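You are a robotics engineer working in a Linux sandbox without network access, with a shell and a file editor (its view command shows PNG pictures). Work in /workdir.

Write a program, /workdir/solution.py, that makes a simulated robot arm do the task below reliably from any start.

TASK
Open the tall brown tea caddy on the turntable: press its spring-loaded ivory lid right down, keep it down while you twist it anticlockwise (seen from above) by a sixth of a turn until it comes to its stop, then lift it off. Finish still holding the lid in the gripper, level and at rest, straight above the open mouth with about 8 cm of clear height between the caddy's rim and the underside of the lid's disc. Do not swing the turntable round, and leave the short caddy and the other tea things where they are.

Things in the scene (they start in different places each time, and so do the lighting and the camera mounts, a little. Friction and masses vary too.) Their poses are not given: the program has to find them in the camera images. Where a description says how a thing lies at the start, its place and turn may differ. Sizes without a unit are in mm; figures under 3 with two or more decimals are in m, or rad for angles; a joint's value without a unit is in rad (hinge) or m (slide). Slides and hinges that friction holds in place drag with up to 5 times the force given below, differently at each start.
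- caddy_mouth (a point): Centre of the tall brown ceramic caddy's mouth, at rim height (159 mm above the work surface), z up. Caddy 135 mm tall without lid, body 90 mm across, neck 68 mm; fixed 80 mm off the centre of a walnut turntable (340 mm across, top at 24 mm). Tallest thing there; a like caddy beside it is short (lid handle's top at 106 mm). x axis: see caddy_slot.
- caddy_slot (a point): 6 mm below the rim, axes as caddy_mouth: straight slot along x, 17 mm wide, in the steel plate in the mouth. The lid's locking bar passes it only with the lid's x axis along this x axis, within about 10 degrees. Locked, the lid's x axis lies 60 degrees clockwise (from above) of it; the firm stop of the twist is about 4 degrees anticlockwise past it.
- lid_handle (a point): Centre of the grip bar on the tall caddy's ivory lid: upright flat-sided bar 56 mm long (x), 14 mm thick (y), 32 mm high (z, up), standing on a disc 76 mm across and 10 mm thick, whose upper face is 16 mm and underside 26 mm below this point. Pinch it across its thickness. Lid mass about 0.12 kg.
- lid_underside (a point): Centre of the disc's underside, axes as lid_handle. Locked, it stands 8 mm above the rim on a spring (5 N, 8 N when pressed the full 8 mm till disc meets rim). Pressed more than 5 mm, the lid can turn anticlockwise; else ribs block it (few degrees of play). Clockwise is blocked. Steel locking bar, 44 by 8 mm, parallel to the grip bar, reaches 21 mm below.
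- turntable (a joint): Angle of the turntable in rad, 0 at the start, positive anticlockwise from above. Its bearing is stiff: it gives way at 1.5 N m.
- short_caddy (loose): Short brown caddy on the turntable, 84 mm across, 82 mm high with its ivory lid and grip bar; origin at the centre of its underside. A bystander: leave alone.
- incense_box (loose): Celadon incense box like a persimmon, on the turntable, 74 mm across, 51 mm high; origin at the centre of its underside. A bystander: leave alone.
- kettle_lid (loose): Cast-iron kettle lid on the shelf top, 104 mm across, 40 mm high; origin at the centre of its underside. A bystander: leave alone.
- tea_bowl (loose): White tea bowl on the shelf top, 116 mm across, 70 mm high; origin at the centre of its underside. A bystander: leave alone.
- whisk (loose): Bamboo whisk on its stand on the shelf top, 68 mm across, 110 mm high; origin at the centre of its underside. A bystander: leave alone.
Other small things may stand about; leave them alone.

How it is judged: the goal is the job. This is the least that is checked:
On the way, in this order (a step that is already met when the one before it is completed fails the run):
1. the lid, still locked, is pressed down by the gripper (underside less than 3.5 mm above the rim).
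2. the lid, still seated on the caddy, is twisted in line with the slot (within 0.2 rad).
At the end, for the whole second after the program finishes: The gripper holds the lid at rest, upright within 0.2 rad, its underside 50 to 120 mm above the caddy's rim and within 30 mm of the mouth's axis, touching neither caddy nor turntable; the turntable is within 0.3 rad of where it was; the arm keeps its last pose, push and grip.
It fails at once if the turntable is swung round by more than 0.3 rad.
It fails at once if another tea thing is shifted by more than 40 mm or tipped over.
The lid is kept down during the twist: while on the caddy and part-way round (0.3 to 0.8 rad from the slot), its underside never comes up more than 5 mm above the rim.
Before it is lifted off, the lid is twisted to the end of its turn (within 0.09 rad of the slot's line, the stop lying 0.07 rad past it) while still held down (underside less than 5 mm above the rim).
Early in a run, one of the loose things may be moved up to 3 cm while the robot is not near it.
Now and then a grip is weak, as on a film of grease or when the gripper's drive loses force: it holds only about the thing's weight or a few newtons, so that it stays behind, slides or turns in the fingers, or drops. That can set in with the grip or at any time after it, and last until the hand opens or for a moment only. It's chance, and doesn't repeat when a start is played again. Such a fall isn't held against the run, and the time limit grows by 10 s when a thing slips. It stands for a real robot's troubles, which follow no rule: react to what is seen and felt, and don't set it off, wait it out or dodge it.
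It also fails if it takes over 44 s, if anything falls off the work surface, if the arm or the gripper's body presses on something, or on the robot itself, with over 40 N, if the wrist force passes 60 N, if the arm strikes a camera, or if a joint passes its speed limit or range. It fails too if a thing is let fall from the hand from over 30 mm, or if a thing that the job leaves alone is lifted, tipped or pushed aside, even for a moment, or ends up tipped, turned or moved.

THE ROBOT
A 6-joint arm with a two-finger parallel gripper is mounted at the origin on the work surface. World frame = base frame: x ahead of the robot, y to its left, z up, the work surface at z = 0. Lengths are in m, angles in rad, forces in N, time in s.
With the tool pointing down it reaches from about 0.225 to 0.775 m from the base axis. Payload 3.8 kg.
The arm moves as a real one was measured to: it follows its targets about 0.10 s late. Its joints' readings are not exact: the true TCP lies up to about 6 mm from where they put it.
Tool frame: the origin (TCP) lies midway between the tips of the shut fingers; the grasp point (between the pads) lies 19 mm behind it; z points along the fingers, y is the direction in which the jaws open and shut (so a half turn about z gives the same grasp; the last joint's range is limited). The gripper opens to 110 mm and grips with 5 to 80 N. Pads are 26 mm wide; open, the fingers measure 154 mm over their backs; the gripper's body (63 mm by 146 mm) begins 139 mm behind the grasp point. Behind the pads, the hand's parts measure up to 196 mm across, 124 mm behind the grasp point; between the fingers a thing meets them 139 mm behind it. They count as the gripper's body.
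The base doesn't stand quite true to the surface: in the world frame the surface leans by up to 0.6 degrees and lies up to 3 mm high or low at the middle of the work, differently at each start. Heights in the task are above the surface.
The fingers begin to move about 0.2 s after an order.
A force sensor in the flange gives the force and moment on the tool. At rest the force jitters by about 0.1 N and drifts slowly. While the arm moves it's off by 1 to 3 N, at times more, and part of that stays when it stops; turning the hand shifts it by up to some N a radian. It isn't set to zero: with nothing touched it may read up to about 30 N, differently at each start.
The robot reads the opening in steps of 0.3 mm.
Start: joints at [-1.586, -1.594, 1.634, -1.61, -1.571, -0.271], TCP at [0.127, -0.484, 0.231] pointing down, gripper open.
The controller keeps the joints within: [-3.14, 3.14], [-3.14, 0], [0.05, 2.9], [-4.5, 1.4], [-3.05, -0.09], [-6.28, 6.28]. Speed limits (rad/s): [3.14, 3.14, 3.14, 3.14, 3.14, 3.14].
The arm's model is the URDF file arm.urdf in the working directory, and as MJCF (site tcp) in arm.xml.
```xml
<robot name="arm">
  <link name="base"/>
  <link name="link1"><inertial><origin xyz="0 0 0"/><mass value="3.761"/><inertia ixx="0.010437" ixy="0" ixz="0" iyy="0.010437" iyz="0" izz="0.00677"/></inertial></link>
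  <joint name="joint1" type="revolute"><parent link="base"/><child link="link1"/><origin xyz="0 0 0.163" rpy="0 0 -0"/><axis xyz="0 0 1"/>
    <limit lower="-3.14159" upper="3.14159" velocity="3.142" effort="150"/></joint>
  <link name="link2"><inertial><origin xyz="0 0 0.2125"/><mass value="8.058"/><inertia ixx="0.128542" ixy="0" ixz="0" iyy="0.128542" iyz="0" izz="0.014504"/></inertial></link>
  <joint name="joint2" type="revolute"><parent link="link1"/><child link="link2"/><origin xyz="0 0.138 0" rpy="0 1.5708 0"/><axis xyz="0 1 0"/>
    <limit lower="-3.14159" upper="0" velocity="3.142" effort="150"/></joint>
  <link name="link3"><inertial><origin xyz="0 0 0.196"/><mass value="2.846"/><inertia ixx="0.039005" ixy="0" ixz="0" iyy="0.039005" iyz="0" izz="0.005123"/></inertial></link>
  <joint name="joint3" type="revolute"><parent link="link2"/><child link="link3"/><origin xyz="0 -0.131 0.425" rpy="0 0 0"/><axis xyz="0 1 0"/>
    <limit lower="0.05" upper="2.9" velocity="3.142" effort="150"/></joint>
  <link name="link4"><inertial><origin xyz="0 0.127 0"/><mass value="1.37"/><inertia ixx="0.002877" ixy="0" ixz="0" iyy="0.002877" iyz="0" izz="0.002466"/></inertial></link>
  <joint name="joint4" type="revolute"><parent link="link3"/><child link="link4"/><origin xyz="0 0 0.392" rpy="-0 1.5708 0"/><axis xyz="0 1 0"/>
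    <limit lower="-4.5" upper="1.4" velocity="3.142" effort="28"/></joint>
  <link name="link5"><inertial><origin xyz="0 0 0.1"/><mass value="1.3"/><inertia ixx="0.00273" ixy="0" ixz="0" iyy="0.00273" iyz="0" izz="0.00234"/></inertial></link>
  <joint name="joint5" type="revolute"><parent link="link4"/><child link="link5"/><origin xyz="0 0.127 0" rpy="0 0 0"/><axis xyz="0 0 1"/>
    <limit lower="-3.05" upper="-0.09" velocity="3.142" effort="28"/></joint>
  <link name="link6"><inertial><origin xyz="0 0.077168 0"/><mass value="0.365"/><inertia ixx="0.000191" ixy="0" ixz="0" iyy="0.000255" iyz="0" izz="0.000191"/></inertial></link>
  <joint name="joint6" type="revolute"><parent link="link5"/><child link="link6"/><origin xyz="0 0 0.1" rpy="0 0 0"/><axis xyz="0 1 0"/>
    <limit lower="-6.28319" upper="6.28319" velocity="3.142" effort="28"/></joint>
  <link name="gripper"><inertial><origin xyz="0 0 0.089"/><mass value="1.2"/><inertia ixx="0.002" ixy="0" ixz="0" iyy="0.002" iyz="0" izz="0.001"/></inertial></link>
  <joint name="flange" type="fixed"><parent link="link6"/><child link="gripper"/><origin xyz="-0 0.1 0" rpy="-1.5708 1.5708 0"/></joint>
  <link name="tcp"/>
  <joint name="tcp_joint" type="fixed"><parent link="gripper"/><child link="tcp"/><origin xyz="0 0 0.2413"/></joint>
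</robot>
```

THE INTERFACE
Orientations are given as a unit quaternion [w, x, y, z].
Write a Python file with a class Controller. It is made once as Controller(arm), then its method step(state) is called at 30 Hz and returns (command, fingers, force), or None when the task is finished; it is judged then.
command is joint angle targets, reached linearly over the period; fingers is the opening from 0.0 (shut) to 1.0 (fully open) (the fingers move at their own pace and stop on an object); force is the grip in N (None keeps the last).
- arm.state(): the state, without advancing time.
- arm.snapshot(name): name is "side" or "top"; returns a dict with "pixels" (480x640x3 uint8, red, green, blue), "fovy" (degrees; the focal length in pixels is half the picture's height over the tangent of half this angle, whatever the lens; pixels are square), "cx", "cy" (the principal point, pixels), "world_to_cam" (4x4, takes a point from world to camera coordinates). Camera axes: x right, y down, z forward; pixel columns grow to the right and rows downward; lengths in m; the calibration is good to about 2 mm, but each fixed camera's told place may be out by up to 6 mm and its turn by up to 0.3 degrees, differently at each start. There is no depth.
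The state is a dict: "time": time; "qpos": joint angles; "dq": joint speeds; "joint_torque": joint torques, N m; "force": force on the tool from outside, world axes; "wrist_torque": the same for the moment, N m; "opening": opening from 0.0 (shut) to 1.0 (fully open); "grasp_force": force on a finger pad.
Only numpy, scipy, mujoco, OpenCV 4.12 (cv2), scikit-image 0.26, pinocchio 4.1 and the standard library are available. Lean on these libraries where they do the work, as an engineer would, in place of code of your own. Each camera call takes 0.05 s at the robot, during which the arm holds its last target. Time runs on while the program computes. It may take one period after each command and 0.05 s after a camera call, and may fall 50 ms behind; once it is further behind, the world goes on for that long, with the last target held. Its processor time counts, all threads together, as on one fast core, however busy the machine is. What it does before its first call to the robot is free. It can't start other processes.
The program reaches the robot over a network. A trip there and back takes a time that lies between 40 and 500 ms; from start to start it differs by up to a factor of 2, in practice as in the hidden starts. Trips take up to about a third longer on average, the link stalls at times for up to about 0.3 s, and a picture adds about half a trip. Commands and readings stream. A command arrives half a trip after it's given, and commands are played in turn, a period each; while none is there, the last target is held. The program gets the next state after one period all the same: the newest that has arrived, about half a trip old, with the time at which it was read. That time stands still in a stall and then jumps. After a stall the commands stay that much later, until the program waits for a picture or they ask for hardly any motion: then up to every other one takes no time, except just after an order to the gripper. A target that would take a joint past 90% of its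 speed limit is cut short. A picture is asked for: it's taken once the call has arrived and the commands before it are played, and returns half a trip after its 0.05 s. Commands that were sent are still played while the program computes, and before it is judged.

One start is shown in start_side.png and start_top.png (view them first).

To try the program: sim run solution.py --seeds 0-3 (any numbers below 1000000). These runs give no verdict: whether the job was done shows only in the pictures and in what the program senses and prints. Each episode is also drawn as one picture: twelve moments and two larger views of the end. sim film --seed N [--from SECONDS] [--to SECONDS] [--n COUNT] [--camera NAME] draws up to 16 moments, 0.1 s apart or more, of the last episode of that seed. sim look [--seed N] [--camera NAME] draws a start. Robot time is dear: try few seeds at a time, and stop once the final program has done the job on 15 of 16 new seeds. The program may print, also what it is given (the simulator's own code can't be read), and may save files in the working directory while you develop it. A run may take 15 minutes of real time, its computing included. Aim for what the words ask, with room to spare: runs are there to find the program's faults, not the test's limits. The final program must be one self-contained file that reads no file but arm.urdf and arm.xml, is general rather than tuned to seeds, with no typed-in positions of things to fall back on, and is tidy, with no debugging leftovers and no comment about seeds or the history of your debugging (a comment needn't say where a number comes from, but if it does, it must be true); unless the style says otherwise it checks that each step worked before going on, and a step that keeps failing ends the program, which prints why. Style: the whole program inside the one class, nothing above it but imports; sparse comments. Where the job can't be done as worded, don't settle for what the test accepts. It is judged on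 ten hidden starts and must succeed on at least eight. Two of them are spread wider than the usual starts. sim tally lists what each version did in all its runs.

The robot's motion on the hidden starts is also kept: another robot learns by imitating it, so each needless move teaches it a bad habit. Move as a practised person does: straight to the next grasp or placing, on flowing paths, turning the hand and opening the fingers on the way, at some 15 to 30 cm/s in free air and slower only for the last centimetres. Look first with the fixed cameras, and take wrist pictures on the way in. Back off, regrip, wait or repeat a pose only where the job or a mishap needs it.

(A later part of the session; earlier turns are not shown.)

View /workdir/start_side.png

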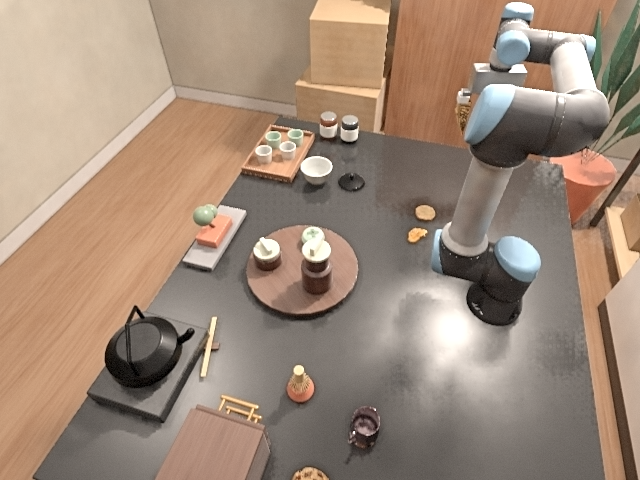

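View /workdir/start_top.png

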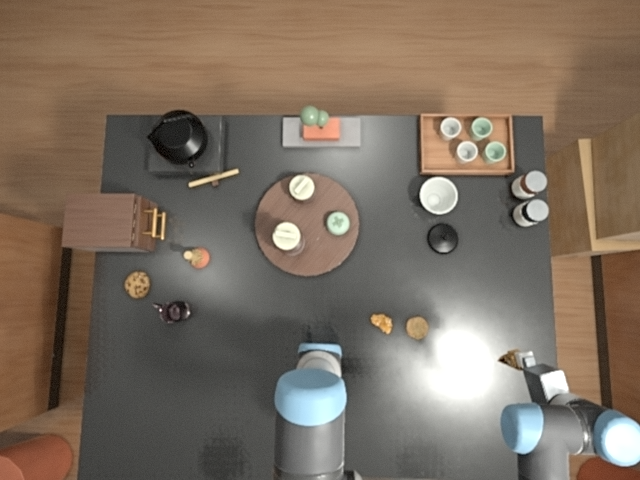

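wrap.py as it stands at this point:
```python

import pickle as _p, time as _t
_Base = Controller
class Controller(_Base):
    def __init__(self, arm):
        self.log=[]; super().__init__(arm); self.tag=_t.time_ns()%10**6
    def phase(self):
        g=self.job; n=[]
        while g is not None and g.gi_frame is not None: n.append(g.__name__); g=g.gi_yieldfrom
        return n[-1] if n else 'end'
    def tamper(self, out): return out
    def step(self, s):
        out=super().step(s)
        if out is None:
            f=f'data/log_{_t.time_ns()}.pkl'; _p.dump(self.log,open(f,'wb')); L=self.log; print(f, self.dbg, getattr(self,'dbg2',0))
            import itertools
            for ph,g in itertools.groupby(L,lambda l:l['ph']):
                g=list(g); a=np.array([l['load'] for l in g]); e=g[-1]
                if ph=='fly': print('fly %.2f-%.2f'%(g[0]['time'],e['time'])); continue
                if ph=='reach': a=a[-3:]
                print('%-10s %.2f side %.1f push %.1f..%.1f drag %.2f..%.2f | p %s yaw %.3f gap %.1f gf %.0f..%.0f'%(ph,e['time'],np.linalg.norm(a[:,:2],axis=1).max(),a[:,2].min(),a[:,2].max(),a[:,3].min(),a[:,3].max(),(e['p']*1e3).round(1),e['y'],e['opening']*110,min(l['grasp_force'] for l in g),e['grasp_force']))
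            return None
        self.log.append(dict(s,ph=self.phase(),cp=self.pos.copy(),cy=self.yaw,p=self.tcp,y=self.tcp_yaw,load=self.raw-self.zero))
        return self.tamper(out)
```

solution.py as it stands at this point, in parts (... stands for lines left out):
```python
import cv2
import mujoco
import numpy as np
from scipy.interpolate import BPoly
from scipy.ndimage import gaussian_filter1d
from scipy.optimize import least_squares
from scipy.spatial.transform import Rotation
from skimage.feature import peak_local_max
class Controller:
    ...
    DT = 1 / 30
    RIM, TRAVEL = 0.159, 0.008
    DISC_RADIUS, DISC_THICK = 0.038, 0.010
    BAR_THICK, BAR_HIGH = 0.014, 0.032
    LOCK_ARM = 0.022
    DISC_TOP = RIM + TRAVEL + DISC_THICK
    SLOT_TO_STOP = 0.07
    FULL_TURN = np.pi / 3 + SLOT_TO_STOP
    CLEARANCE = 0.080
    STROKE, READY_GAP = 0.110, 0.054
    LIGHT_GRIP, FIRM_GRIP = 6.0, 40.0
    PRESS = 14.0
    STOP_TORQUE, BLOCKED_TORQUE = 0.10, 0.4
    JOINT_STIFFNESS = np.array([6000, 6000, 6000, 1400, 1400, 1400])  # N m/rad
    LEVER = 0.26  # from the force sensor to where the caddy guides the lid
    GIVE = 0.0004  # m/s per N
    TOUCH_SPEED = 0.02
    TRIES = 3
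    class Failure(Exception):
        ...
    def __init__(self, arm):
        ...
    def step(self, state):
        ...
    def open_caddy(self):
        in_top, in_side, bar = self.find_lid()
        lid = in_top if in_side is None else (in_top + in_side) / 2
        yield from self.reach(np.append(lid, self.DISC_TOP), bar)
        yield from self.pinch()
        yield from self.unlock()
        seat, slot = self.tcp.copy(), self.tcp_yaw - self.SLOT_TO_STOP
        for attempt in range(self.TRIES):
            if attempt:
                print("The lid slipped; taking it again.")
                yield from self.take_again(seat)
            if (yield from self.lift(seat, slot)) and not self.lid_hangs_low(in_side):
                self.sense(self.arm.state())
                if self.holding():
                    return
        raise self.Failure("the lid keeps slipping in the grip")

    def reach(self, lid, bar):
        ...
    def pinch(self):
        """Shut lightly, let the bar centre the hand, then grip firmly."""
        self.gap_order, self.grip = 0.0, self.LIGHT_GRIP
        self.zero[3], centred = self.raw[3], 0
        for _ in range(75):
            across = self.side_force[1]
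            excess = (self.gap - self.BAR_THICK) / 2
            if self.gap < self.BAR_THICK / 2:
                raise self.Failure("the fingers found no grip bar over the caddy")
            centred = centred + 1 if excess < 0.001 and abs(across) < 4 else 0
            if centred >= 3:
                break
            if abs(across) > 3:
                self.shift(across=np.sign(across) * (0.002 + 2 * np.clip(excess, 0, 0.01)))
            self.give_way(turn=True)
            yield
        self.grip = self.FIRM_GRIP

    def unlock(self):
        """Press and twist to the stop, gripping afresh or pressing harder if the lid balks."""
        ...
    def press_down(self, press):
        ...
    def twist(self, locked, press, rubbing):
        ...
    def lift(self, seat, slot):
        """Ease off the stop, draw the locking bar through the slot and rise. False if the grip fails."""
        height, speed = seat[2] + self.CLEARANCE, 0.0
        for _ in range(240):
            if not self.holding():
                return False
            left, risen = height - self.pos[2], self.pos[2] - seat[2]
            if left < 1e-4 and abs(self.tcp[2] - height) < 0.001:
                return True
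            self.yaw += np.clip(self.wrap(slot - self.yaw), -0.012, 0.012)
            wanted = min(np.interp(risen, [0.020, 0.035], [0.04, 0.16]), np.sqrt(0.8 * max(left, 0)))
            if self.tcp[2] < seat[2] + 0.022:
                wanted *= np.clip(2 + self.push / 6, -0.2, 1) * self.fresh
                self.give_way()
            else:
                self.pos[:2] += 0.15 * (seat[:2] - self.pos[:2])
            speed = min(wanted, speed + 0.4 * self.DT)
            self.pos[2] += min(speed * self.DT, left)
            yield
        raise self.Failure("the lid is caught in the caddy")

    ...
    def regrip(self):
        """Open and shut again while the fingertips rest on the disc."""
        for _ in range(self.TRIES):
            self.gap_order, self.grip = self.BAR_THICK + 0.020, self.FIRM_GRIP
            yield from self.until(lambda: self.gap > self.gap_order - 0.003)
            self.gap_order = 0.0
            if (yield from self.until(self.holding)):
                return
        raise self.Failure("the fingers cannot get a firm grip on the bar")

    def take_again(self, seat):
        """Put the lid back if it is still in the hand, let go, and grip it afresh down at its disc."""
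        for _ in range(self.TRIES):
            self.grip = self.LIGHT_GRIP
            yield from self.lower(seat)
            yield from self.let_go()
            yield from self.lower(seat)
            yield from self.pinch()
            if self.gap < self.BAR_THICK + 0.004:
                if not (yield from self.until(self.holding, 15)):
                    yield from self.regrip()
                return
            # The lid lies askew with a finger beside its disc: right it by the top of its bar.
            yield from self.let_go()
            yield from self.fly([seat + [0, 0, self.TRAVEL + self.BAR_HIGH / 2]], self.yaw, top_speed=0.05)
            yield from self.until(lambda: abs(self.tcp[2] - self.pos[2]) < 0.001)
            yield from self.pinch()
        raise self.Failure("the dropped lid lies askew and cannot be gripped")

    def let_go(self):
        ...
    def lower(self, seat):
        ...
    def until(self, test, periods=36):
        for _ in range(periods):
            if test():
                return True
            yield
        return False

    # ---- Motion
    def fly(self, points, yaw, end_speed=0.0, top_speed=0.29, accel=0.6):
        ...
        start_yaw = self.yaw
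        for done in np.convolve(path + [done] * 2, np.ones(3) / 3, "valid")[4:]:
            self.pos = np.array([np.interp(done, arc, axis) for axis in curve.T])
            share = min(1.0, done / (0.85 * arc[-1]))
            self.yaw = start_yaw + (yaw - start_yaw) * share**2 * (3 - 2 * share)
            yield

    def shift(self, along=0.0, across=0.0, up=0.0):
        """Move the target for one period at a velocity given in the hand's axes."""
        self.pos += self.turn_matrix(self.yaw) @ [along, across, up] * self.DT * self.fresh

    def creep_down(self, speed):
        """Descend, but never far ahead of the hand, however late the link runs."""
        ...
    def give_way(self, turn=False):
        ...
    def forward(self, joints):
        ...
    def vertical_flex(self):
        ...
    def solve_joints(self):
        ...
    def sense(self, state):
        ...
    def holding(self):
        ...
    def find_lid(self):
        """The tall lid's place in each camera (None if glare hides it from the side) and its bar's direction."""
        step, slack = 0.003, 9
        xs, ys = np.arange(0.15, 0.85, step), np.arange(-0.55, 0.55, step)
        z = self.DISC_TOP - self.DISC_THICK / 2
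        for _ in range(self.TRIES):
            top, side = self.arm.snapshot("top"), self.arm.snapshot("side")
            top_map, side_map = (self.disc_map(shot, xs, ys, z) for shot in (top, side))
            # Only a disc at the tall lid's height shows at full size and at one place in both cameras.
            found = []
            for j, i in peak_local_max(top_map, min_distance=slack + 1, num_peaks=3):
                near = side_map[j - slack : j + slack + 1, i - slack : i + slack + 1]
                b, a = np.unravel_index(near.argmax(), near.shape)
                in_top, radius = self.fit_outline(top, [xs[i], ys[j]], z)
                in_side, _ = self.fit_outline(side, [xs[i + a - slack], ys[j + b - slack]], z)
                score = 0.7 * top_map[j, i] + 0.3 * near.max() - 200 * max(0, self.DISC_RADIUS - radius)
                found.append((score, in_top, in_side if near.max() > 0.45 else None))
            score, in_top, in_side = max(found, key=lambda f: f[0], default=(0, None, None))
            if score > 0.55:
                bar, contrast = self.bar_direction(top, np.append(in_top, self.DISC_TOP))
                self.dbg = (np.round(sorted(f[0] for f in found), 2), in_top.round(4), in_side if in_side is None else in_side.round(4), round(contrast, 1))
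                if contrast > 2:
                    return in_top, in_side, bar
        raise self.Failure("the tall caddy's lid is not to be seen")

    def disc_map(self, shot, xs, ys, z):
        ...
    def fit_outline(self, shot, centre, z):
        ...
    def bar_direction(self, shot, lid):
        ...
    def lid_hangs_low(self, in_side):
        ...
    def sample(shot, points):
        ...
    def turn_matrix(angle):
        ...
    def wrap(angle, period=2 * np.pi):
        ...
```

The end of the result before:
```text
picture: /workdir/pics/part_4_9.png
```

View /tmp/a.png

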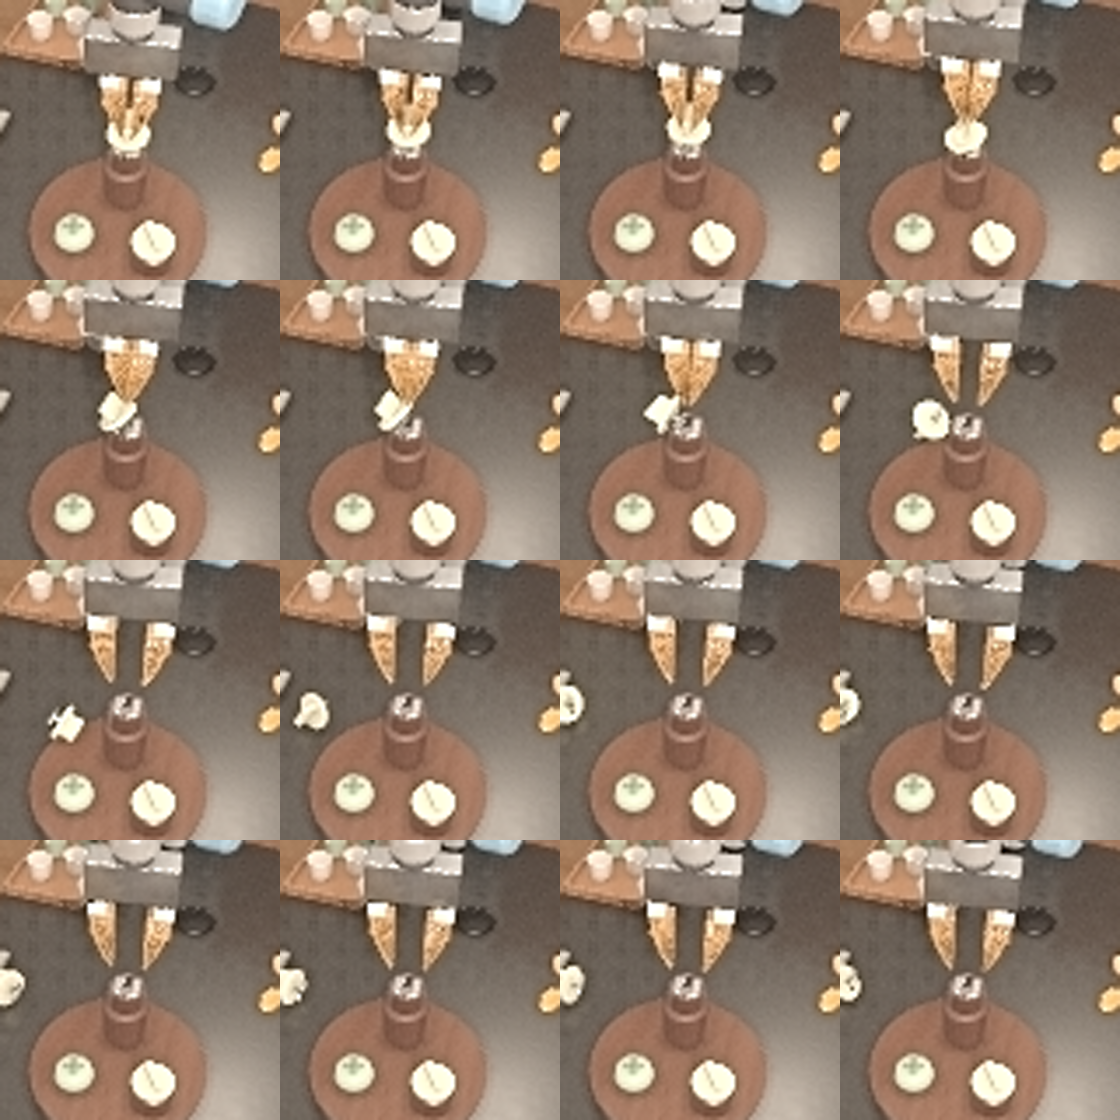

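```bash
cd /workdir; python - <<'E'
import re
s=open('solution.py').read()
s=re.sub(r" *self\.dbg2? = .*\n","",s)
s=s.replace('''        yield from self.pinch()
        yield from self.unlock()
''','''        for _ in range(self.TRIES):
            if (yield from self.pinch()):
                break
            yield from self.let_go()
        else:
            raise self.Failure("the fingers will not close on the grip bar")
        yield from self.unlock()
''')
s=s.replace('''            if centred >= 3:
                break
''','''            if centred >= 3:
                self.grip = self.FIRM_GRIP
                return True
''').replace('''            yield
        self.grip = self.FIRM_GRIP

''','''            yield
        return False

''').replace("then grip firmly.\"","then grip firmly. False if the fingers stall.\"").replace("0\n        for _ in range(75)","0\n        for _ in range(90)")
s=s.replace('''            yield from self.pinch()
            if self.gap < self.BAR_THICK + 0.004:
''','''            if (yield from self.pinch()):
''')
s=s.replace("def shift(self, along=0.0","def shift(self, along=0.0").replace('''        """The tall lid's place in each camera (None if glare hides it from the side) and its bar's direction."""''','''        """The tall lid's place from the top, from the side (None if unclear) and its bar's direction."""''')
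open('solution.py','w').write(s)
s=open('wrap.py').read().replace("print(f, self.dbg, getattr(self,'dbg2',0))","print(f)")
open('wrap.py','w').write(s)
E
cat solution.py; sim run solution.py --seeds 1000-1003
```

```text
import cv2
import mujoco
import numpy as np
from scipy.interpolate import BPoly
from scipy.ndimage import gaussian_filter1d
from scipy.optimize import least_squares
from scipy.spatial.transform import Rotation
from skimage.feature import peak_local_max


class Controller:
    """Opens the tall caddy: find the lid, pinch its bar, press, twist to the stop, lift.

    The job is written as generators that yield once per control period. The fingertips rest on
    the disc throughout, so the lid stays down whatever the friction of the grip.
    """

    DT = 1 / 30
    RIM, TRAVEL = 0.159, 0.008
    DISC_RADIUS, DISC_THICK = 0.038, 0.010
    BAR_THICK, BAR_HIGH = 0.014, 0.032
    LOCK_ARM = 0.022
    DISC_TOP = RIM + TRAVEL + DISC_THICK
    SLOT_TO_STOP = 0.07
    FULL_TURN = np.pi / 3 + SLOT_TO_STOP
    CLEARANCE = 0.080

    STROKE, READY_GAP = 0.110, 0.054
    LIGHT_GRIP, FIRM_GRIP = 6.0, 40.0
    PRESS = 14.0
    STOP_TORQUE, BLOCKED_TORQUE = 0.10, 0.4
    JOINT_STIFFNESS = np.array([6000, 6000, 6000, 1400, 1400, 1400])  # N m/rad
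    LEVER = 0.26  # from the force sensor to where the caddy guides the lid
    GIVE = 0.0004  # m/s per N
    TOUCH_SPEED = 0.02
    TRIES = 3

    class Failure(Exception):
        pass

    def __init__(self, arm):
        cv2.setNumThreads(1)
        self.arm = arm
        self.model = mujoco.MjModel.from_xml_path("arm.xml")
        self.data = mujoco.MjData(self.model)
        self.state = arm.state()
        self.joints = np.array(self.state["qpos"])
        self.zero = np.zeros(4)
        self.stale, self.recent = 0, []
        self.sense(self.state)
        self.pos, self.yaw = self.tcp.copy(), self.tcp_yaw
        self.gap_order, self.grip = self.STROKE, self.LIGHT_GRIP
        self.job = self.open_caddy()

    def step(self, state):
        self.sense(state)
        try:
            next(self.job)
        except StopIteration:
            print("Done: the lid is held above the open caddy.")
            return None
        except self.Failure as why:
            print(f"Stopped: {why}.")
            return None
        return self.solve_joints(), self.gap_order / self.STROKE, self.grip

    # ---- The job

    def open_caddy(self):
        in_top, in_side, bar = self.find_lid()
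        lid = in_top if in_side is None else (in_top + in_side) / 2
        yield from self.reach(np.append(lid, self.DISC_TOP), bar)
        for _ in range(self.TRIES):
            if (yield from self.pinch()):
                break
            yield from self.let_go()
        else:
            raise self.Failure("the fingers will not close on the grip bar")
        yield from self.unlock()
        seat, slot = self.tcp.copy(), self.tcp_yaw - self.SLOT_TO_STOP
        for attempt in range(self.TRIES):
            if attempt:
                print("The lid slipped; taking it again.")
                yield from self.take_again(seat)
            if (yield from self.lift(seat, slot)) and not self.lid_hangs_low(in_side):
                self.sense(self.arm.state())
                if self.holding():
                    return
        raise self.Failure("the lid keeps slipping in the grip")

    def reach(self, lid, bar):
        """Fly to the lid and come down astride its bar until the fingertips meet the disc."""
        self.gap_order, self.grip = self.READY_GAP, self.LIGHT_GRIP
        end = lid + [0, 0, 0.018]
        high = end + [0, 0, 0.10]
        leave = np.append((2 * self.pos[:2] + lid[:2]) / 3, max(self.pos[2], high[2]))
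        yaw = self.yaw + self.wrap(bar - self.yaw, np.pi)
        yield from self.fly([leave, high, high, (high + end) / 2, end], yaw, self.TOUCH_SPEED)

        # The sensor is zeroed over the last free centimetre, at the final speed and turn.
        readings = []
        while self.tcp[2] > lid[2] + 0.011 or len(readings) < 8:
            readings.append(self.raw)
            self.shift(up=-self.TOUCH_SPEED * (self.pos[2] > lid[2] + 0.004))
            yield
            if len(readings) > 90:
                raise self.Failure("the hand is held up above the lid")
        self.zero = np.median(readings[-8:], axis=0)
        yield
        for _ in range(120):
            if self.push > 2.5:
                return
            self.creep_down(self.TOUCH_SPEED * (self.pos[2] > lid[2] - 0.020))
            yield
        raise self.Failure("the fingertips did not meet the lid")

    def pinch(self):
        """Shut lightly, let the bar centre the hand, then grip firmly. False if the fingers stall."""
        self.gap_order, self.grip = 0.0, self.LIGHT_GRIP
        self.zero[3], centred = self.raw[3], 0
        for _ in range(90):
            across = self.side_force[1]
            excess = (self.gap - self.BAR_THICK) / 2
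            if self.gap < self.BAR_THICK / 2:
                raise self.Failure("the fingers found no grip bar over the caddy")
            centred = centred + 1 if excess < 0.001 and abs(across) < 4 else 0
            if centred >= 3:
                self.grip = self.FIRM_GRIP
                return True
            if abs(across) > 3:
                self.shift(across=np.sign(across) * (0.002 + 2 * np.clip(excess, 0, 0.01)))
            self.give_way(turn=True)
            yield
        return False

    def unlock(self):
        """Press and twist to the stop, gripping afresh or pressing harder if the lid balks."""
        locked, press, rubbing = self.tcp_yaw, self.PRESS, []
        for _ in range(self.TRIES + 1):
            yield from self.press_down(press)
            outcome = yield from self.twist(locked, press, rubbing)
            if outcome == "stop":
                return
            print(f"The twist broke off ({outcome}); trying again.")
            if outcome == "blocked":
                press += 4
                self.yaw = self.tcp_yaw - 0.04
            yield from self.regrip()
        raise self.Failure("the lid would not turn to its stop")

    def press_down(self, press):
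        """The target leads the hand by just the arm's own flexing, which bounds the force."""
        floor, flex = self.tcp[2] - self.TRAVEL - 0.015, self.vertical_flex()
        for _ in range(150):
            if self.push > press - 3:
                self.pos[2] = self.tcp[2] - press * flex
                return
            if self.tcp[2] < floor:
                break
            self.shift(up=-0.015)
            self.pos[2] = max(self.pos[2], self.tcp[2] - (press + 9) * flex)
            self.give_way(turn=True)
            yield
        raise self.Failure("the lid did not come down onto the rim")

    def twist(self, locked, press, rubbing):
        """Turn about the lid's own axis, whose offset along the bar is learnt from the side force."""
        rate, offset, resting = 0.0, 0.0, self.drag
        for _ in range(300):
            if not self.holding():
                return "weak grip"
            turned, across = self.wrap(self.tcp_yaw - locked), self.side_force[1]
            if turned > self.FULL_TURN + 0.3:
                raise self.Failure("the twist met no stop")

            # The moment reading drifts in step with the turn, so a line through the free part is its zero.
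            if 0.15 < turned < 0.9:
                rubbing.append((turned, self.drag))
            earlier = np.array([sample for sample in rubbing if sample[0] < turned - 0.1])
            if len(earlier) and np.ptp(earlier[:, 0]) > 0.15:
                resting = np.polyval(np.polyfit(*earlier.T, 1), turned)
            rise = self.drag - resting
            at_end = turned > self.FULL_TURN - 0.15
            if rise > self.BLOCKED_TORQUE:
                return "stop" if at_end else "blocked"
            if at_end and rise - self.LOCK_ARM * abs(across) > self.STOP_TORQUE:
                return "stop"

            left = self.FULL_TURN - self.wrap(self.yaw - locked)
            wanted = np.clip(0.2 + 2.5 * left, 0.2, 0.68)
            wanted *= np.clip(1.5 - np.linalg.norm(self.side_force) / 8, 0.1, 1)
            rate = min(wanted, rate + 1.5 * self.DT)
            turn = rate * self.DT * self.fresh
            pivot = offset
            if not at_end:
                offset = np.clip(offset + 0.0015 * across * turn, -0.012, 0.012)
            elif rise > 0.05:
                # One end of the locking bar is at its stop: swing about it, which centres the lid.
                pivot += np.sign(across) * np.interp(abs(across), [2, 6], [0, 0.6 * self.LOCK_ARM])
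            self.yaw += turn
            self.shift(across=pivot * rate, up=np.clip(self.GIVE / 3 * (self.push - press), -0.002, 0.002))
            self.give_way()
            yield
        raise self.Failure("the twist took too long")

    def lift(self, seat, slot):
        """Ease off the stop, draw the locking bar through the slot and rise. False if the grip fails."""
        height, speed = seat[2] + self.CLEARANCE, 0.0
        for _ in range(240):
            if not self.holding():
                return False
            left, risen = height - self.pos[2], self.pos[2] - seat[2]
            if left < 1e-4 and abs(self.tcp[2] - height) < 0.001:
                return True
            self.yaw += np.clip(self.wrap(slot - self.yaw), -0.012, 0.012)
            wanted = min(np.interp(risen, [0.020, 0.035], [0.04, 0.16]), np.sqrt(0.8 * max(left, 0)))
            if self.tcp[2] < seat[2] + 0.022:
                wanted *= np.clip(2 + self.push / 6, -0.2, 1) * self.fresh
                self.give_way()
            else:
                self.pos[:2] += 0.15 * (seat[:2] - self.pos[:2])
            speed = min(wanted, speed + 0.4 * self.DT)
            self.pos[2] += min(speed * self.DT, left)
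            yield
        raise self.Failure("the lid is caught in the caddy")

    # ---- After a slip

    def regrip(self):
        """Open and shut again while the fingertips rest on the disc."""
        for _ in range(self.TRIES):
            self.gap_order, self.grip = self.BAR_THICK + 0.020, self.FIRM_GRIP
            yield from self.until(lambda: self.gap > self.gap_order - 0.003)
            self.gap_order = 0.0
            if (yield from self.until(self.holding)):
                return
        raise self.Failure("the fingers cannot get a firm grip on the bar")

    def take_again(self, seat):
        """Put the lid back if it is still in the hand, let go, and grip it afresh down at its disc."""
        for _ in range(self.TRIES):
            self.grip = self.LIGHT_GRIP
            yield from self.lower(seat)
            yield from self.let_go()
            yield from self.lower(seat)
            if (yield from self.pinch()):
                if not (yield from self.until(self.holding, 15)):
                    yield from self.regrip()
                return
            # The lid lies askew with a finger beside its disc: right it by the top of its bar.
            yield from self.let_go()
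            yield from self.fly([seat + [0, 0, self.TRAVEL + self.BAR_HIGH / 2]], self.yaw, top_speed=0.05)
            yield from self.until(lambda: abs(self.tcp[2] - self.pos[2]) < 0.001)
            yield from self.pinch()
        raise self.Failure("the dropped lid lies askew and cannot be gripped")

    def let_go(self):
        self.gap_order, self.grip = self.READY_GAP, self.LIGHT_GRIP
        yield from self.until(lambda: self.gap > self.READY_GAP - 0.003)

    def lower(self, seat):
        """Go down until the spring is half pressed, something solid is met or the lid drops out."""
        speed = 0.0
        for _ in range(240):
            left = self.pos[2] - (seat[2] + self.TRAVEL / 2)
            if left <= 0 or self.push > self.PRESS or self.gap < self.BAR_THICK / 2:
                return
            speed = min(np.interp(left, [0.048, 0.060], [0.025, 0.08]), speed + 0.4 * self.DT)
            if left > 0.048:
                self.shift(up=-speed)
            else:
                self.creep_down(speed)
            if self.tcp[2] < seat[2] + 0.030:
                self.give_way()
            yield
        raise self.Failure("the hand cannot get back down to the caddy")

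    def until(self, test, periods=36):
        for _ in range(periods):
            if test():
                return True
            yield
        return False

    # ---- Motion

    def fly(self, points, yaw, end_speed=0.0, top_speed=0.29, accel=0.6):
        """Follow the Bezier curve through the given control points, turning the hand on the way."""
        curve = BPoly(np.array([self.pos, *points])[:, None], [0, 1])(np.linspace(0, 1, 300))
        arc = np.append(0, np.cumsum(np.linalg.norm(np.diff(curve, axis=0), axis=1)))
        done, speed, path = 0.0, 0.0, [0.0] * 6
        while done < arc[-1]:
            braking = np.sqrt(end_speed**2 + accel * (arc[-1] - done))
            speed = min(top_speed, speed + accel * self.DT, braking)
            done = min(done + speed * self.DT, arc[-1])
            path.append(done)
        start_yaw = self.yaw
        for done in np.convolve(path + [done] * 2, np.ones(3) / 3, "valid")[4:]:
            self.pos = np.array([np.interp(done, arc, axis) for axis in curve.T])
            share = min(1.0, done / (0.85 * arc[-1]))
            self.yaw = start_yaw + (yaw - start_yaw) * share**2 * (3 - 2 * share)
            yield

    def shift(self, along=0.0, across=0.0, up=0.0):
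        """Move the target for one period at a velocity given in the hand's axes."""
        self.pos += self.turn_matrix(self.yaw) @ [along, across, up] * self.DT * self.fresh

    def creep_down(self, speed):
        """Descend, but never far ahead of the hand, however late the link runs."""
        if self.pos[2] > self.tcp[2] - 0.0055:
            self.shift(up=-speed)

    def give_way(self, turn=False):
        self.shift(*np.clip(self.GIVE * self.side_force, -0.006, 0.006))
        if turn:
            self.yaw -= 0.3 * np.clip(self.drag, -1, 1) * self.DT * self.fresh

    def forward(self, joints):
        self.data.qpos[:] = joints
        mujoco.mj_kinematics(self.model, self.data)
        mujoco.mj_comPos(self.model, self.data)
        return self.data.site_xpos[0].copy(), self.data.site_xmat[0].reshape(3, 3).copy()

    def vertical_flex(self):
        """How far the hand yields upward per newton, in m."""
        jacobian = np.zeros((3, 6))
        self.forward(self.joints)
        mujoco.mj_jacSite(self.model, self.data, jacobian, None, 0)
        return np.sum(jacobian[2] ** 2 / self.JOINT_STIFFNESS)

    def solve_joints(self):
        wanted = self.turn_matrix(self.yaw) @ np.diag([1.0, -1.0, -1.0])
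        jacobian = np.zeros((6, 6))
        for _ in range(3):
            pos, rot = self.forward(self.joints)
            mujoco.mj_jacSite(self.model, self.data, jacobian[:3], jacobian[3:], 0)
            error = np.append(self.pos - pos, Rotation.from_matrix(wanted @ rot.T).as_rotvec())
            self.joints = self.joints + np.linalg.solve(jacobian, error)
        return self.joints

    # ---- Touch

    def sense(self, state):
        """Read the loads in the hand's axes. Side force comes from the moment, which drifts least."""
        self.stale = self.stale + 1 if state["time"] == self.state["time"] else 0
        self.fresh = float(self.stale < 3)
        self.state = state
        self.tcp, rot = self.forward(state["qpos"])
        self.tcp_yaw = np.arctan2(rot[1, 0], rot[0, 0])
        self.gap = state["opening"] * self.STROKE
        moment = self.turn_matrix(self.tcp_yaw).T @ state["wrist_torque"]
        reading = [-moment[1] / self.LEVER, moment[0] / self.LEVER, state["force"][2], -moment[2]]
        if not self.stale or not self.recent:
            self.recent = self.recent[-2:] + [reading]
        self.raw = np.median(self.recent, axis=0)
        load = self.raw - self.zero
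        self.side_force, self.push, self.drag = load[:2], load[2], load[3]

    def holding(self):
        on_bar = self.BAR_THICK / 2 < self.gap < self.BAR_THICK + 0.003
        return on_bar and self.state["grasp_force"] > self.FIRM_GRIP / 2

    # ---- Vision

    def find_lid(self):
        """The tall lid's place from the top, from the side (None if unclear) and its bar's direction."""
        step, slack = 0.003, 9
        xs, ys = np.arange(0.15, 0.85, step), np.arange(-0.55, 0.55, step)
        z = self.DISC_TOP - self.DISC_THICK / 2
        for _ in range(self.TRIES):
            top, side = self.arm.snapshot("top"), self.arm.snapshot("side")
            top_map, side_map = (self.disc_map(shot, xs, ys, z) for shot in (top, side))
            # Only a disc at the tall lid's height shows at full size and at one place in both cameras.
            found = []
            for j, i in peak_local_max(top_map, min_distance=slack + 1, num_peaks=3):
                near = side_map[j - slack : j + slack + 1, i - slack : i + slack + 1]
                b, a = np.unravel_index(near.argmax(), near.shape)
                in_top, radius = self.fit_outline(top, [xs[i], ys[j]], z)
                in_side, _ = self.fit_outline(side, [xs[i + a - slack], ys[j + b - slack]], z)
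                score = 0.7 * top_map[j, i] + 0.3 * near.max() - 200 * max(0, self.DISC_RADIUS - radius)
                found.append((score, in_top, in_side if near.max() > 0.45 else None))
            score, in_top, in_side = max(found, key=lambda f: f[0], default=(0, None, None))
            if score > 0.55:
                bar, contrast = self.bar_direction(top, np.append(in_top, self.DISC_TOP))
                if contrast > 2:
                    return in_top, in_side, bar
        raise self.Failure("the tall caddy's lid is not to be seen")

    def disc_map(self, shot, xs, ys, z):
        """How well an ivory disc of the lid's size fits at each point of a level grid."""
        image = self.sample(shot, np.dstack([*np.meshgrid(xs, ys), np.full((len(ys), len(xs)), z)]))
        light = cv2.GaussianBlur(np.log(np.maximum(image[..., 1], 0) + 10), (0, 0), 0.8)
        gx, gy = cv2.Sobel(light, -1, 1, 0) / 8, cv2.Sobel(light, -1, 0, 1) / 8
        norm = np.hypot(gx, gy) + 0.04
        radius = self.DISC_RADIUS / (xs[1] - xs[0])
        u, v = np.meshgrid(*[np.arange(-int(radius) - 4, int(radius) + 5)] * 2)
        r = np.hypot(u, v) + 1e-6
        ring = np.exp(-0.5 * ((r - radius) / 0.6) ** 2)
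        ring /= -ring.sum() * r
        edge = cv2.filter2D(gx / norm, -1, ring * u) + cv2.filter2D(gy / norm, -1, ring * v)
        red, green, _ = cv2.split(cv2.blur(image, (int(1.3 * radius),) * 2))
        return edge * np.where((green > 0.88 * red) & (green < 1.04 * red), 1, 0.5)

    def fit_outline(self, shot, centre, z):
        angles = np.linspace(0, 2 * np.pi, 48, endpoint=False)
        rays = np.column_stack([np.cos(angles), np.sin(angles), np.zeros_like(angles)])
        radii = self.DISC_RADIUS + np.arange(-0.008, 0.008, 0.0005)
        light = self.sample(shot, np.append(centre, z) + rays[:, None] * radii[:, None])[..., 1]
        edge = radii[np.gradient(light, axis=1).argmin(axis=1)]
        design = rays + [0, 0, 1]
        fit = least_squares(lambda x: design @ x - edge, [0, 0, self.DISC_RADIUS], lambda x: design.copy(),
                            loss="cauchy", f_scale=0.001, max_nfev=10).x
        return centre + fit[:2], fit[2]

    def bar_direction(self, shot, lid):
        """The direction with the strongest straight edges on the bar's top, and how far it stands out."""
        angles = np.radians(np.arange(180))
        along, across = np.meshgrid(np.linspace(-0.022, 0.022, 15), np.linspace(-0.013, 0.013, 27))
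        strip = np.column_stack([along.ravel(), across.ravel(), np.full(along.size, self.BAR_HIGH)])
        light = self.sample(shot, np.array([lid + strip @ self.turn_matrix(a).T for a in angles]))
        light = (light @ [0.25, 0.25, 0.5]).reshape(len(angles), *along.shape)
        score = (np.median(np.diff(light, axis=1), axis=2) ** 2).sum(axis=1)
        score = gaussian_filter1d(score, 3, mode="wrap")
        best = angles[score.argmax()]
        return best, score.max() / (score[np.abs(self.wrap(angles - best, np.pi)) > 0.45].max() + 1e-6)

    def lid_hangs_low(self, in_side):
        """Whether the disc's near lower edge, which the fingers never hide, is seen to have slid down."""
        if in_side is None:
            return False
        shot = self.arm.snapshot("side")
        eye = np.linalg.inv(shot["world_to_cam"])[:2, 3] - in_side
        angles = np.arctan2(eye[1], eye[0]) + np.linspace(-1.0, 1.0, 25)
        arc = in_side + self.DISC_RADIUS * np.column_stack([np.cos(angles), np.sin(angles)])
        sags = np.arange(0.040, -0.012, -0.001)
        points = [np.column_stack([arc, np.full(len(arc), self.RIM + self.CLEARANCE - sag)]) for sag in sags]
        light = np.log(np.maximum(self.sample(shot, np.array(points))[..., 1], 0) + 10)
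        rise = gaussian_filter1d(light, 2, axis=0, order=1)
        score = (rise / (np.abs(rise) + 0.04)).mean(axis=1)
        return score.max() > 0.35 and sags[score.argmax()] > 0.0105

    @staticmethod
    def sample(shot, points):
        """The colours seen at a two-dimensional array of world points."""
        pixels, pose = shot["pixels"], shot["world_to_cam"]
        focal = 0.5 * pixels.shape[0] / np.tan(np.radians(shot["fovy"]) / 2)
        seen = cv2.transform(np.float32(points), pose[:3])
        spots = focal * seen[..., :2] / seen[..., 2:] + [shot["cx"] - 0.5, shot["cy"] - 0.5]
        return cv2.remap(np.float32(pixels), np.float32(spots), None, cv2.INTER_CUBIC, None, cv2.BORDER_REPLICATE)

    @staticmethod
    def turn_matrix(angle):
        c, s = np.cos(angle), np.sin(angle)
        return np.array([[c, -s, 0], [s, c, 0], [0, 0, 1]])

    @staticmethod
    def wrap(angle, period=2 * np.pi):
        return (angle + period / 2) % period - period / 2
seed 1000: ran (11.15 s)
  peaks (forces smoothed over 0.04 s; joint_speed as a share of its limit): {'wrist_N': 20.95, 'joint_speed': 0.23}
  printed:
    Done: the lid is held above the open caddy.
seed 1001: ran (12.48 s)
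  peaks (forces smoothed over 0.04 s; joint_speed as a share of its limit): {'wrist_N': 20.29, 'joint_speed': 0.39}
  printed:
    Done: the lid is held above the open caddy.
seed 1002: ran (11.77 s)
  peaks (forces smoothed over 0.04 s; joint_speed as a share of its limit): {'wrist_N': 21.45, 'joint_speed': 0.34}
  printed:
    Done: the lid is held above the open caddy.
seed 1003: ran (11.23 s)
  peaks (forces smoothed over 0.04 s; joint_speed as a share of its limit): {'wrist_N': 19.92, 'joint_speed': 0.23}
  printed:
    Done: the lid is held above the open caddy.
seed 1000 drawn, picture: /workdir/pics/film_44_1000.png
seed 1001 drawn, picture: /workdir/pics/film_44_1001.png
seed 1002 drawn, picture: /workdir/pics/film_44_1002.png
seed 1003 drawn, picture: /workdir/pics/film_44_1003.png
4 run
```

```bash
cd /workdir; for r in 1004-1007 1008-1011 1012-1015; do sim run solution.py --seeds $r | grep -v -e drawn -e printed: | sed 's/peaks (forces.*limit)://'; done
python - <<'E'
import cv2,glob,numpy as np
T=[]
for s in range(1000,1016):
    im=cv2.imread(sorted(glob.glob(f'pics/film_*_{s}.png'))[-1]); 
    e=im[675:,600:][120:320,190:400]; b=cv2.resize(im[:225,:300],(600,450),interpolation=cv2.INTER_CUBIC)[120:320,190:400]
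    t=np.hstack([b,e]); cv2.putText(t,str(s),(2,14),0,.5,(0,255,255)); T.append(t)
cv2.imwrite('/tmp/all.png',np.vstack([np.hstack(T[i:i+4]) for i in range(0,16,4)]))
E
```

View /tmp/all.png

```text
seed 1004: ran (12.27 s)
   {'wrist_N': 21.55, 'joint_speed': 0.34}
    Done: the lid is held above the open caddy.
seed 1005: ran (11.39 s)
   {'wrist_N': 19.91, 'joint_speed': 0.24}
    Done: the lid is held above the open caddy.
seed 1006: ran (11.42 s)
   {'wrist_N': 20.96, 'joint_speed': 0.52}
    Done: the lid is held above the open caddy.
seed 1007: ran (12.42 s)
   {'wrist_N': 18.49, 'joint_speed': 0.25}
    Done: the lid is held above the open caddy.
4 run
seed 1008: ran (14.25 s)
   {'wrist_N': 20.61, 'joint_speed': 0.21}
    The twist broke off (weak grip); trying again.
    Done: the lid is held above the open caddy.
seed 1009: ran (11.35 s)
   {'wrist_N': 20.53, 'joint_speed': 0.46}
    Done: the lid is held above the open caddy.
seed 1010: ran (11.32 s)
   {'wrist_N': 18.89, 'joint_speed': 0.22}
    Done: the lid is held above the open caddy.
seed 1011: ran (12.89 s)
   {'wrist_N': 20.47, 'joint_speed': 0.23}
    Done: the lid is held above the open caddy.
4 run
seed 1012: ran (11.87 s)
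   {'wrist_N': 22.39, 'joint_speed': 0.36}
    Done: the lid is held above the open caddy.
seed 1013: ran (12.59 s)
   {'wrist_N': 13.98, 'joint_speed': 0.52}
    Done: the lid is held above the open caddy.
seed 1014: ran (10.88 s)
   {'wrist_N': 22.48, 'joint_speed': 0.65}
    Done: the lid is held above the open caddy.
seed 1015: ran (12.88 s)
   {'wrist_N': 13.98, 'joint_speed': 0.49}
    The twist broke off (weak grip); trying again.
    Done: the lid is held above the open caddy.
4 run
```

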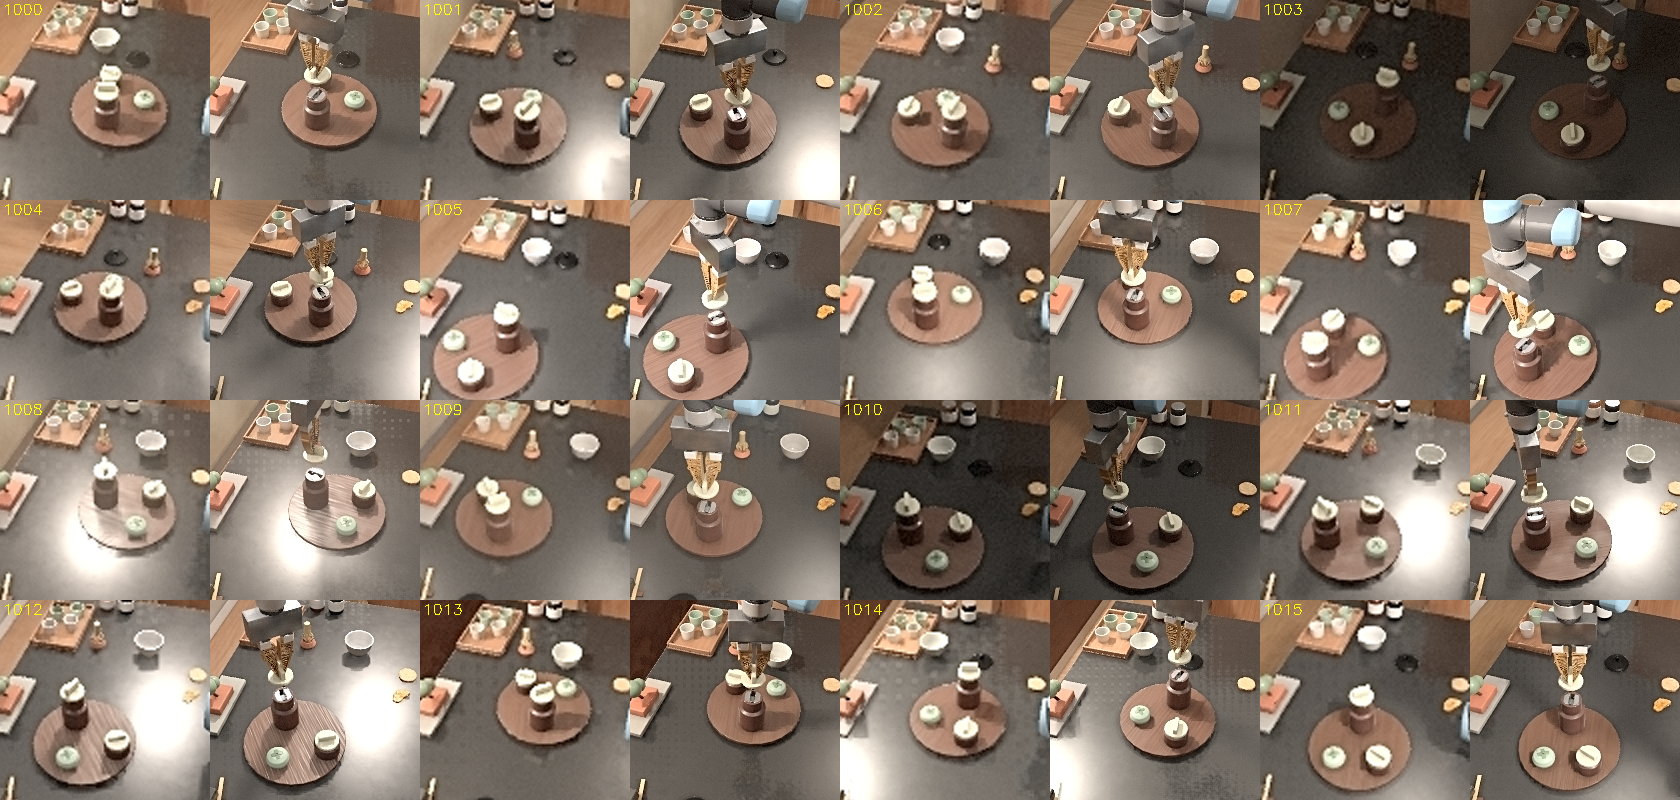

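```bash
cd /workdir; python - <<'E'
import cv2,glob,numpy as np
T=[]
for s,(x,y) in {1013:(312,200),1015:(292,200),1009:(265,210),1008:(295,175)}.items():
    e=cv2.imread(sorted(glob.glob(f'pics/film_*_{s}.png'))[-1])[675:,600:][y-55:y+50,x-40:x+40]
    T.append(cv2.resize(e,None,fx=5,fy=5,interpolation=cv2.INTER_CUBIC))
cv2.imwrite('/tmp/z.png',np.hstack(T))
E
sim tally solution.py; mkdir -p dev; mv capture.py exp1.py dev.py drop.py weak.py wrap.py vis.py mont.py plot.py crop.py t[0-9]*.py data dev/; rm -rf __pycache__; ls
```

View /tmp/z.png

```text
versions 1-6: 25 runs
version 7, dev.py: 1 runs, on seeds 7; peak wrist force 22 N, highest fall 24 mm, largest shift of a thing to be left alone 0 mm
version 8, dev.py: 1 runs, on seeds 8; peak wrist force 60 N, highest fall 0 mm, largest shift of a thing to be left alone 0 mm
version 9, dev.py: 1 runs, on seeds 8; peak wrist force 32 N, highest fall 0 mm, largest shift of a thing to be left alone 0 mm
version 10, dev.py: 1 runs, on seeds 7; peak wrist force 22 N, highest fall 84 mm, largest shift of a thing to be left alone 0 mm
version 11, dev.py: 1 runs, on seeds 9; peak wrist force 29 N, highest fall 16 mm, largest shift of a thing to be left alone 0 mm
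version 12, dev.py: 1 runs, on seeds 10; peak wrist force 21 N, highest fall 50 mm, largest shift of a thing to be left alone 0 mm
version 13, dev.py: 5 runs, on seeds 8,11-14; peak wrist force 23 N, highest fall 0 mm, largest shift of a thing to be left alone 0 mm
version 14, dev.py: 1 runs, on seeds 7; peak wrist force 22 N, highest fall 26 mm, largest shift of a thing to be left alone 0 mm
version 15, dev.py: 1 runs, on seeds 10; peak wrist force 21 N, highest fall 45 mm, largest shift of a thing to be left alone 0 mm
version 16, dev.py: 1 runs, on seeds 9; peak wrist force 18 N, highest fall 95 mm, largest shift of a thing to be left alone 0 mm
version 17, dev.py: 1 runs, on seeds 15; peak wrist force 22 N, highest fall 0 mm, largest shift of a thing to be left alone 0 mm
version 18, solution.py as it stands: 16 runs, on seeds 1000-1015; peak wrist force 22 N, highest fall 0 mm, largest shift of a thing to be left alone 0 mm
arm.urdf
arm.xml
dev
pics
solution.py
start_side.png
start_top.png
```

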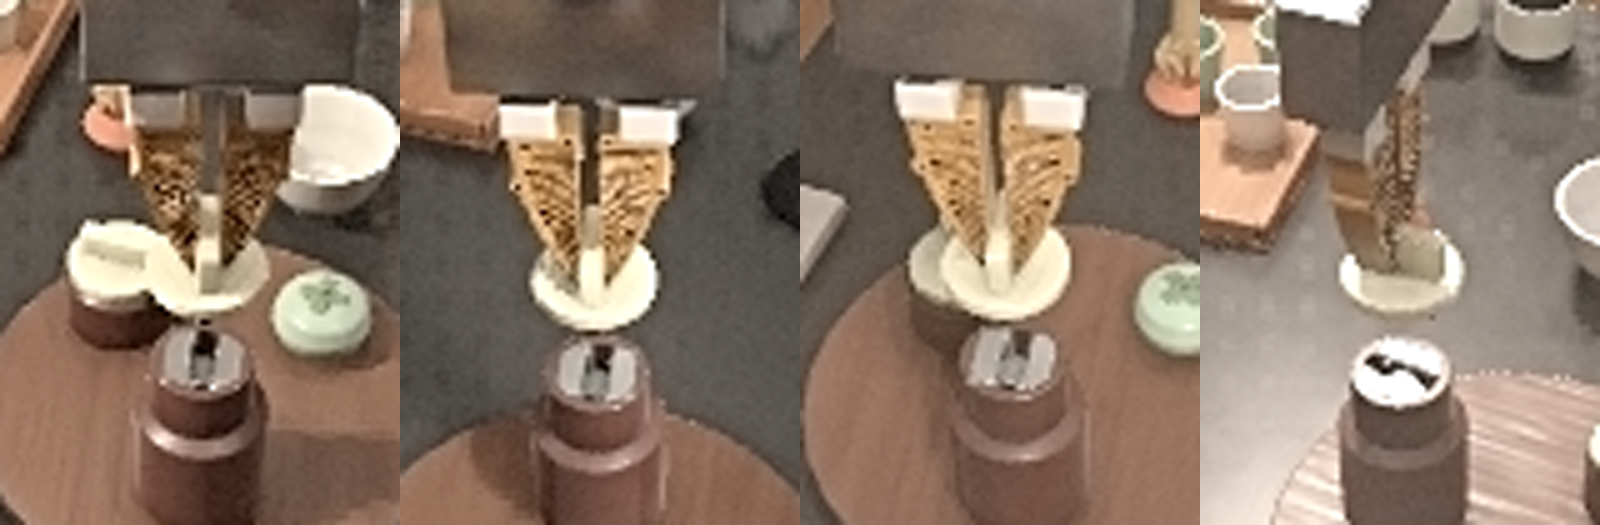

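```bash
cd /workdir; mv dev/data .; cat > dev/endpic.py <<'E'
_B3=Controller
class Controller(_B3):
    def lid_hangs_low(self,in_side):
        _p.dump((self.arm.snapshot('side'),in_side,self.tcp_yaw),open(f'data/held_{_t.time_ns()}.pkl','wb'))
        return super().lid_hangs_low(in_side)
E
cat solution.py dev/wrap.py dev/endpic.py > dev.py; for s in 1013 1008 1009; do sim run dev.py --seeds $s; done
cat > dev/t13.py <<'E'
import pickle,glob,numpy as np,cv2,sys
sys.path.insert(0,'.'); import solution
C=solution.Controller; T=[]
for f in sorted(glob.glob('data/held*')):
    shot,xy,yaw=pickle.load(open(f,'rb')); g=np.arange(-.07,.07,.0003)
    im=C.sample(shot,np.dstack([*np.meshgrid(xy[0]-g,xy[1]+g),np.full((len(g),)*2,.239)]))[...,::-1].clip(0,255).astype(np.uint8).copy()
    cv2.circle(im,(233,233),127,(0,0,255),1); T.append(im)
cv2.imwrite('/tmp/z.png',np.hstack(T))
E
python dev/t13.py
```

View /tmp/z.png

```text
seed 1013: ran (12.17 s)
  peaks (forces smoothed over 0.04 s; joint_speed as a share of its limit): {'wrist_N': 17.91, 'joint_speed': 0.52}
  printed:
    Done: the lid is held above the open caddy.
    data/log_1799214440646198932.pkl
    fly 0.00-3.10
    reach      4.57 side 1.1 push -0.3..1.5 drag 0.00..0.00 | p [476.2 -28.5 171.2] yaw 0.663 gap 53.9 gf 0..1
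    pinch      5.13 side 2.2 push 2.8..4.6 drag -0.01..0.02 | p [476.3 -28.4 168. ] yaw 0.663 gap 13.6 gf 2..8
    press_down 6.27 side 1.3 push 4.4..10.4 drag -0.04..0.00 | p [476.2 -28.3 163.4] yaw 0.667 gap 12.1 gf 8..41
    twist      9.10 side 3.1 push 11.2..17.3 drag -0.04..0.46 | p [476.4 -26.7 163.2] yaw 1.885 gap 12.1 gf 41..42
    lift       10.56 side 3.6 push -3.1..13.4 drag 0.22..1.02 | p [476.4 -26.6 241.9] yaw 1.822 gap 11.8 gf 41..41
seed 1013 drawn, picture: /workdir/pics/film_57_1013.png
1 run
seed 1008: ran (12.94 s)
  peaks (forces smoothed over 0.04 s; joint_speed as a share of its limit): {'wrist_N': 21.98, 'joint_speed': 0.22}
  printed:
    Done: the lid is held above the open caddy.
    data/log_1799214460251537695.pkl
    fly 0.00-3.08
    reach      4.52 side 0.1 push -0.2..2.5 drag -0.01..0.00 | p [545.1 -88.  175. ] yaw 1.955 gap 53.9 gf 0..2
    pinch      5.08 side 1.7 push 4.1..6.2 drag -0.00..0.02 | p [545.1 -88.2 169.5] yaw 1.954 gap 13.9 gf 2..8
    press_down 5.72 side 3.1 push 5.8..7.2 drag -0.06..-0.01 | p [544.8 -88.3 167.3] yaw 1.956 gap 12.1 gf 8..41
    twist      9.85 side 18.3 push 10.3..20.8 drag -0.06..0.58 | p [547.7 -77.7 167.1] yaw 3.135 gap 12.1 gf 41..43
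    lift       11.32 side 6.4 push -2.9..13.7 drag 0.09..0.66 | p [547.8 -77.5 245.4] yaw 3.066 gap 12.1 gf 41..41
seed 1008 drawn, picture: /workdir/pics/film_58_1008.png
1 run
seed 1009: ran (11.47 s)
  peaks (forces smoothed over 0.04 s; joint_speed as a share of its limit): {'wrist_N': 20.53, 'joint_speed': 0.46}
  printed:
    Done: the lid is held above the open caddy.
    data/log_1799214477006763289.pkl
    fly 0.00-3.59
    reach      4.89 side 0.6 push 0.1..1.4 drag 0.00..0.02 | p [587.2  81.5 173.4] yaw 0.733 gap 53.9 gf 0..2
    pinch      5.37 side 1.7 push 3.5..4.8 drag -0.02..0.00 | p [587.2  81.7 170.1] yaw 0.734 gap 13.6 gf 2..8
    press_down 5.99 side 1.9 push 4.5..9.3 drag -0.04..-0.01 | p [587.2  81.8 165.5] yaw 0.738 gap 12.1 gf 8..42
    twist      8.49 side 5.4 push 12.4..20.8 drag -0.04..0.13 | p [587.1  82.8 165.4] yaw 1.908 gap 12.1 gf 42..42
    lift       9.86 side 3.9 push -3.0..13.5 drag -0.05..0.42 | p [587.1  82.8 244. ] yaw 1.845 gap 11.8 gf 41..41
seed 1009 drawn, picture: /workdir/pics/film_59_1009.png
1 run
```

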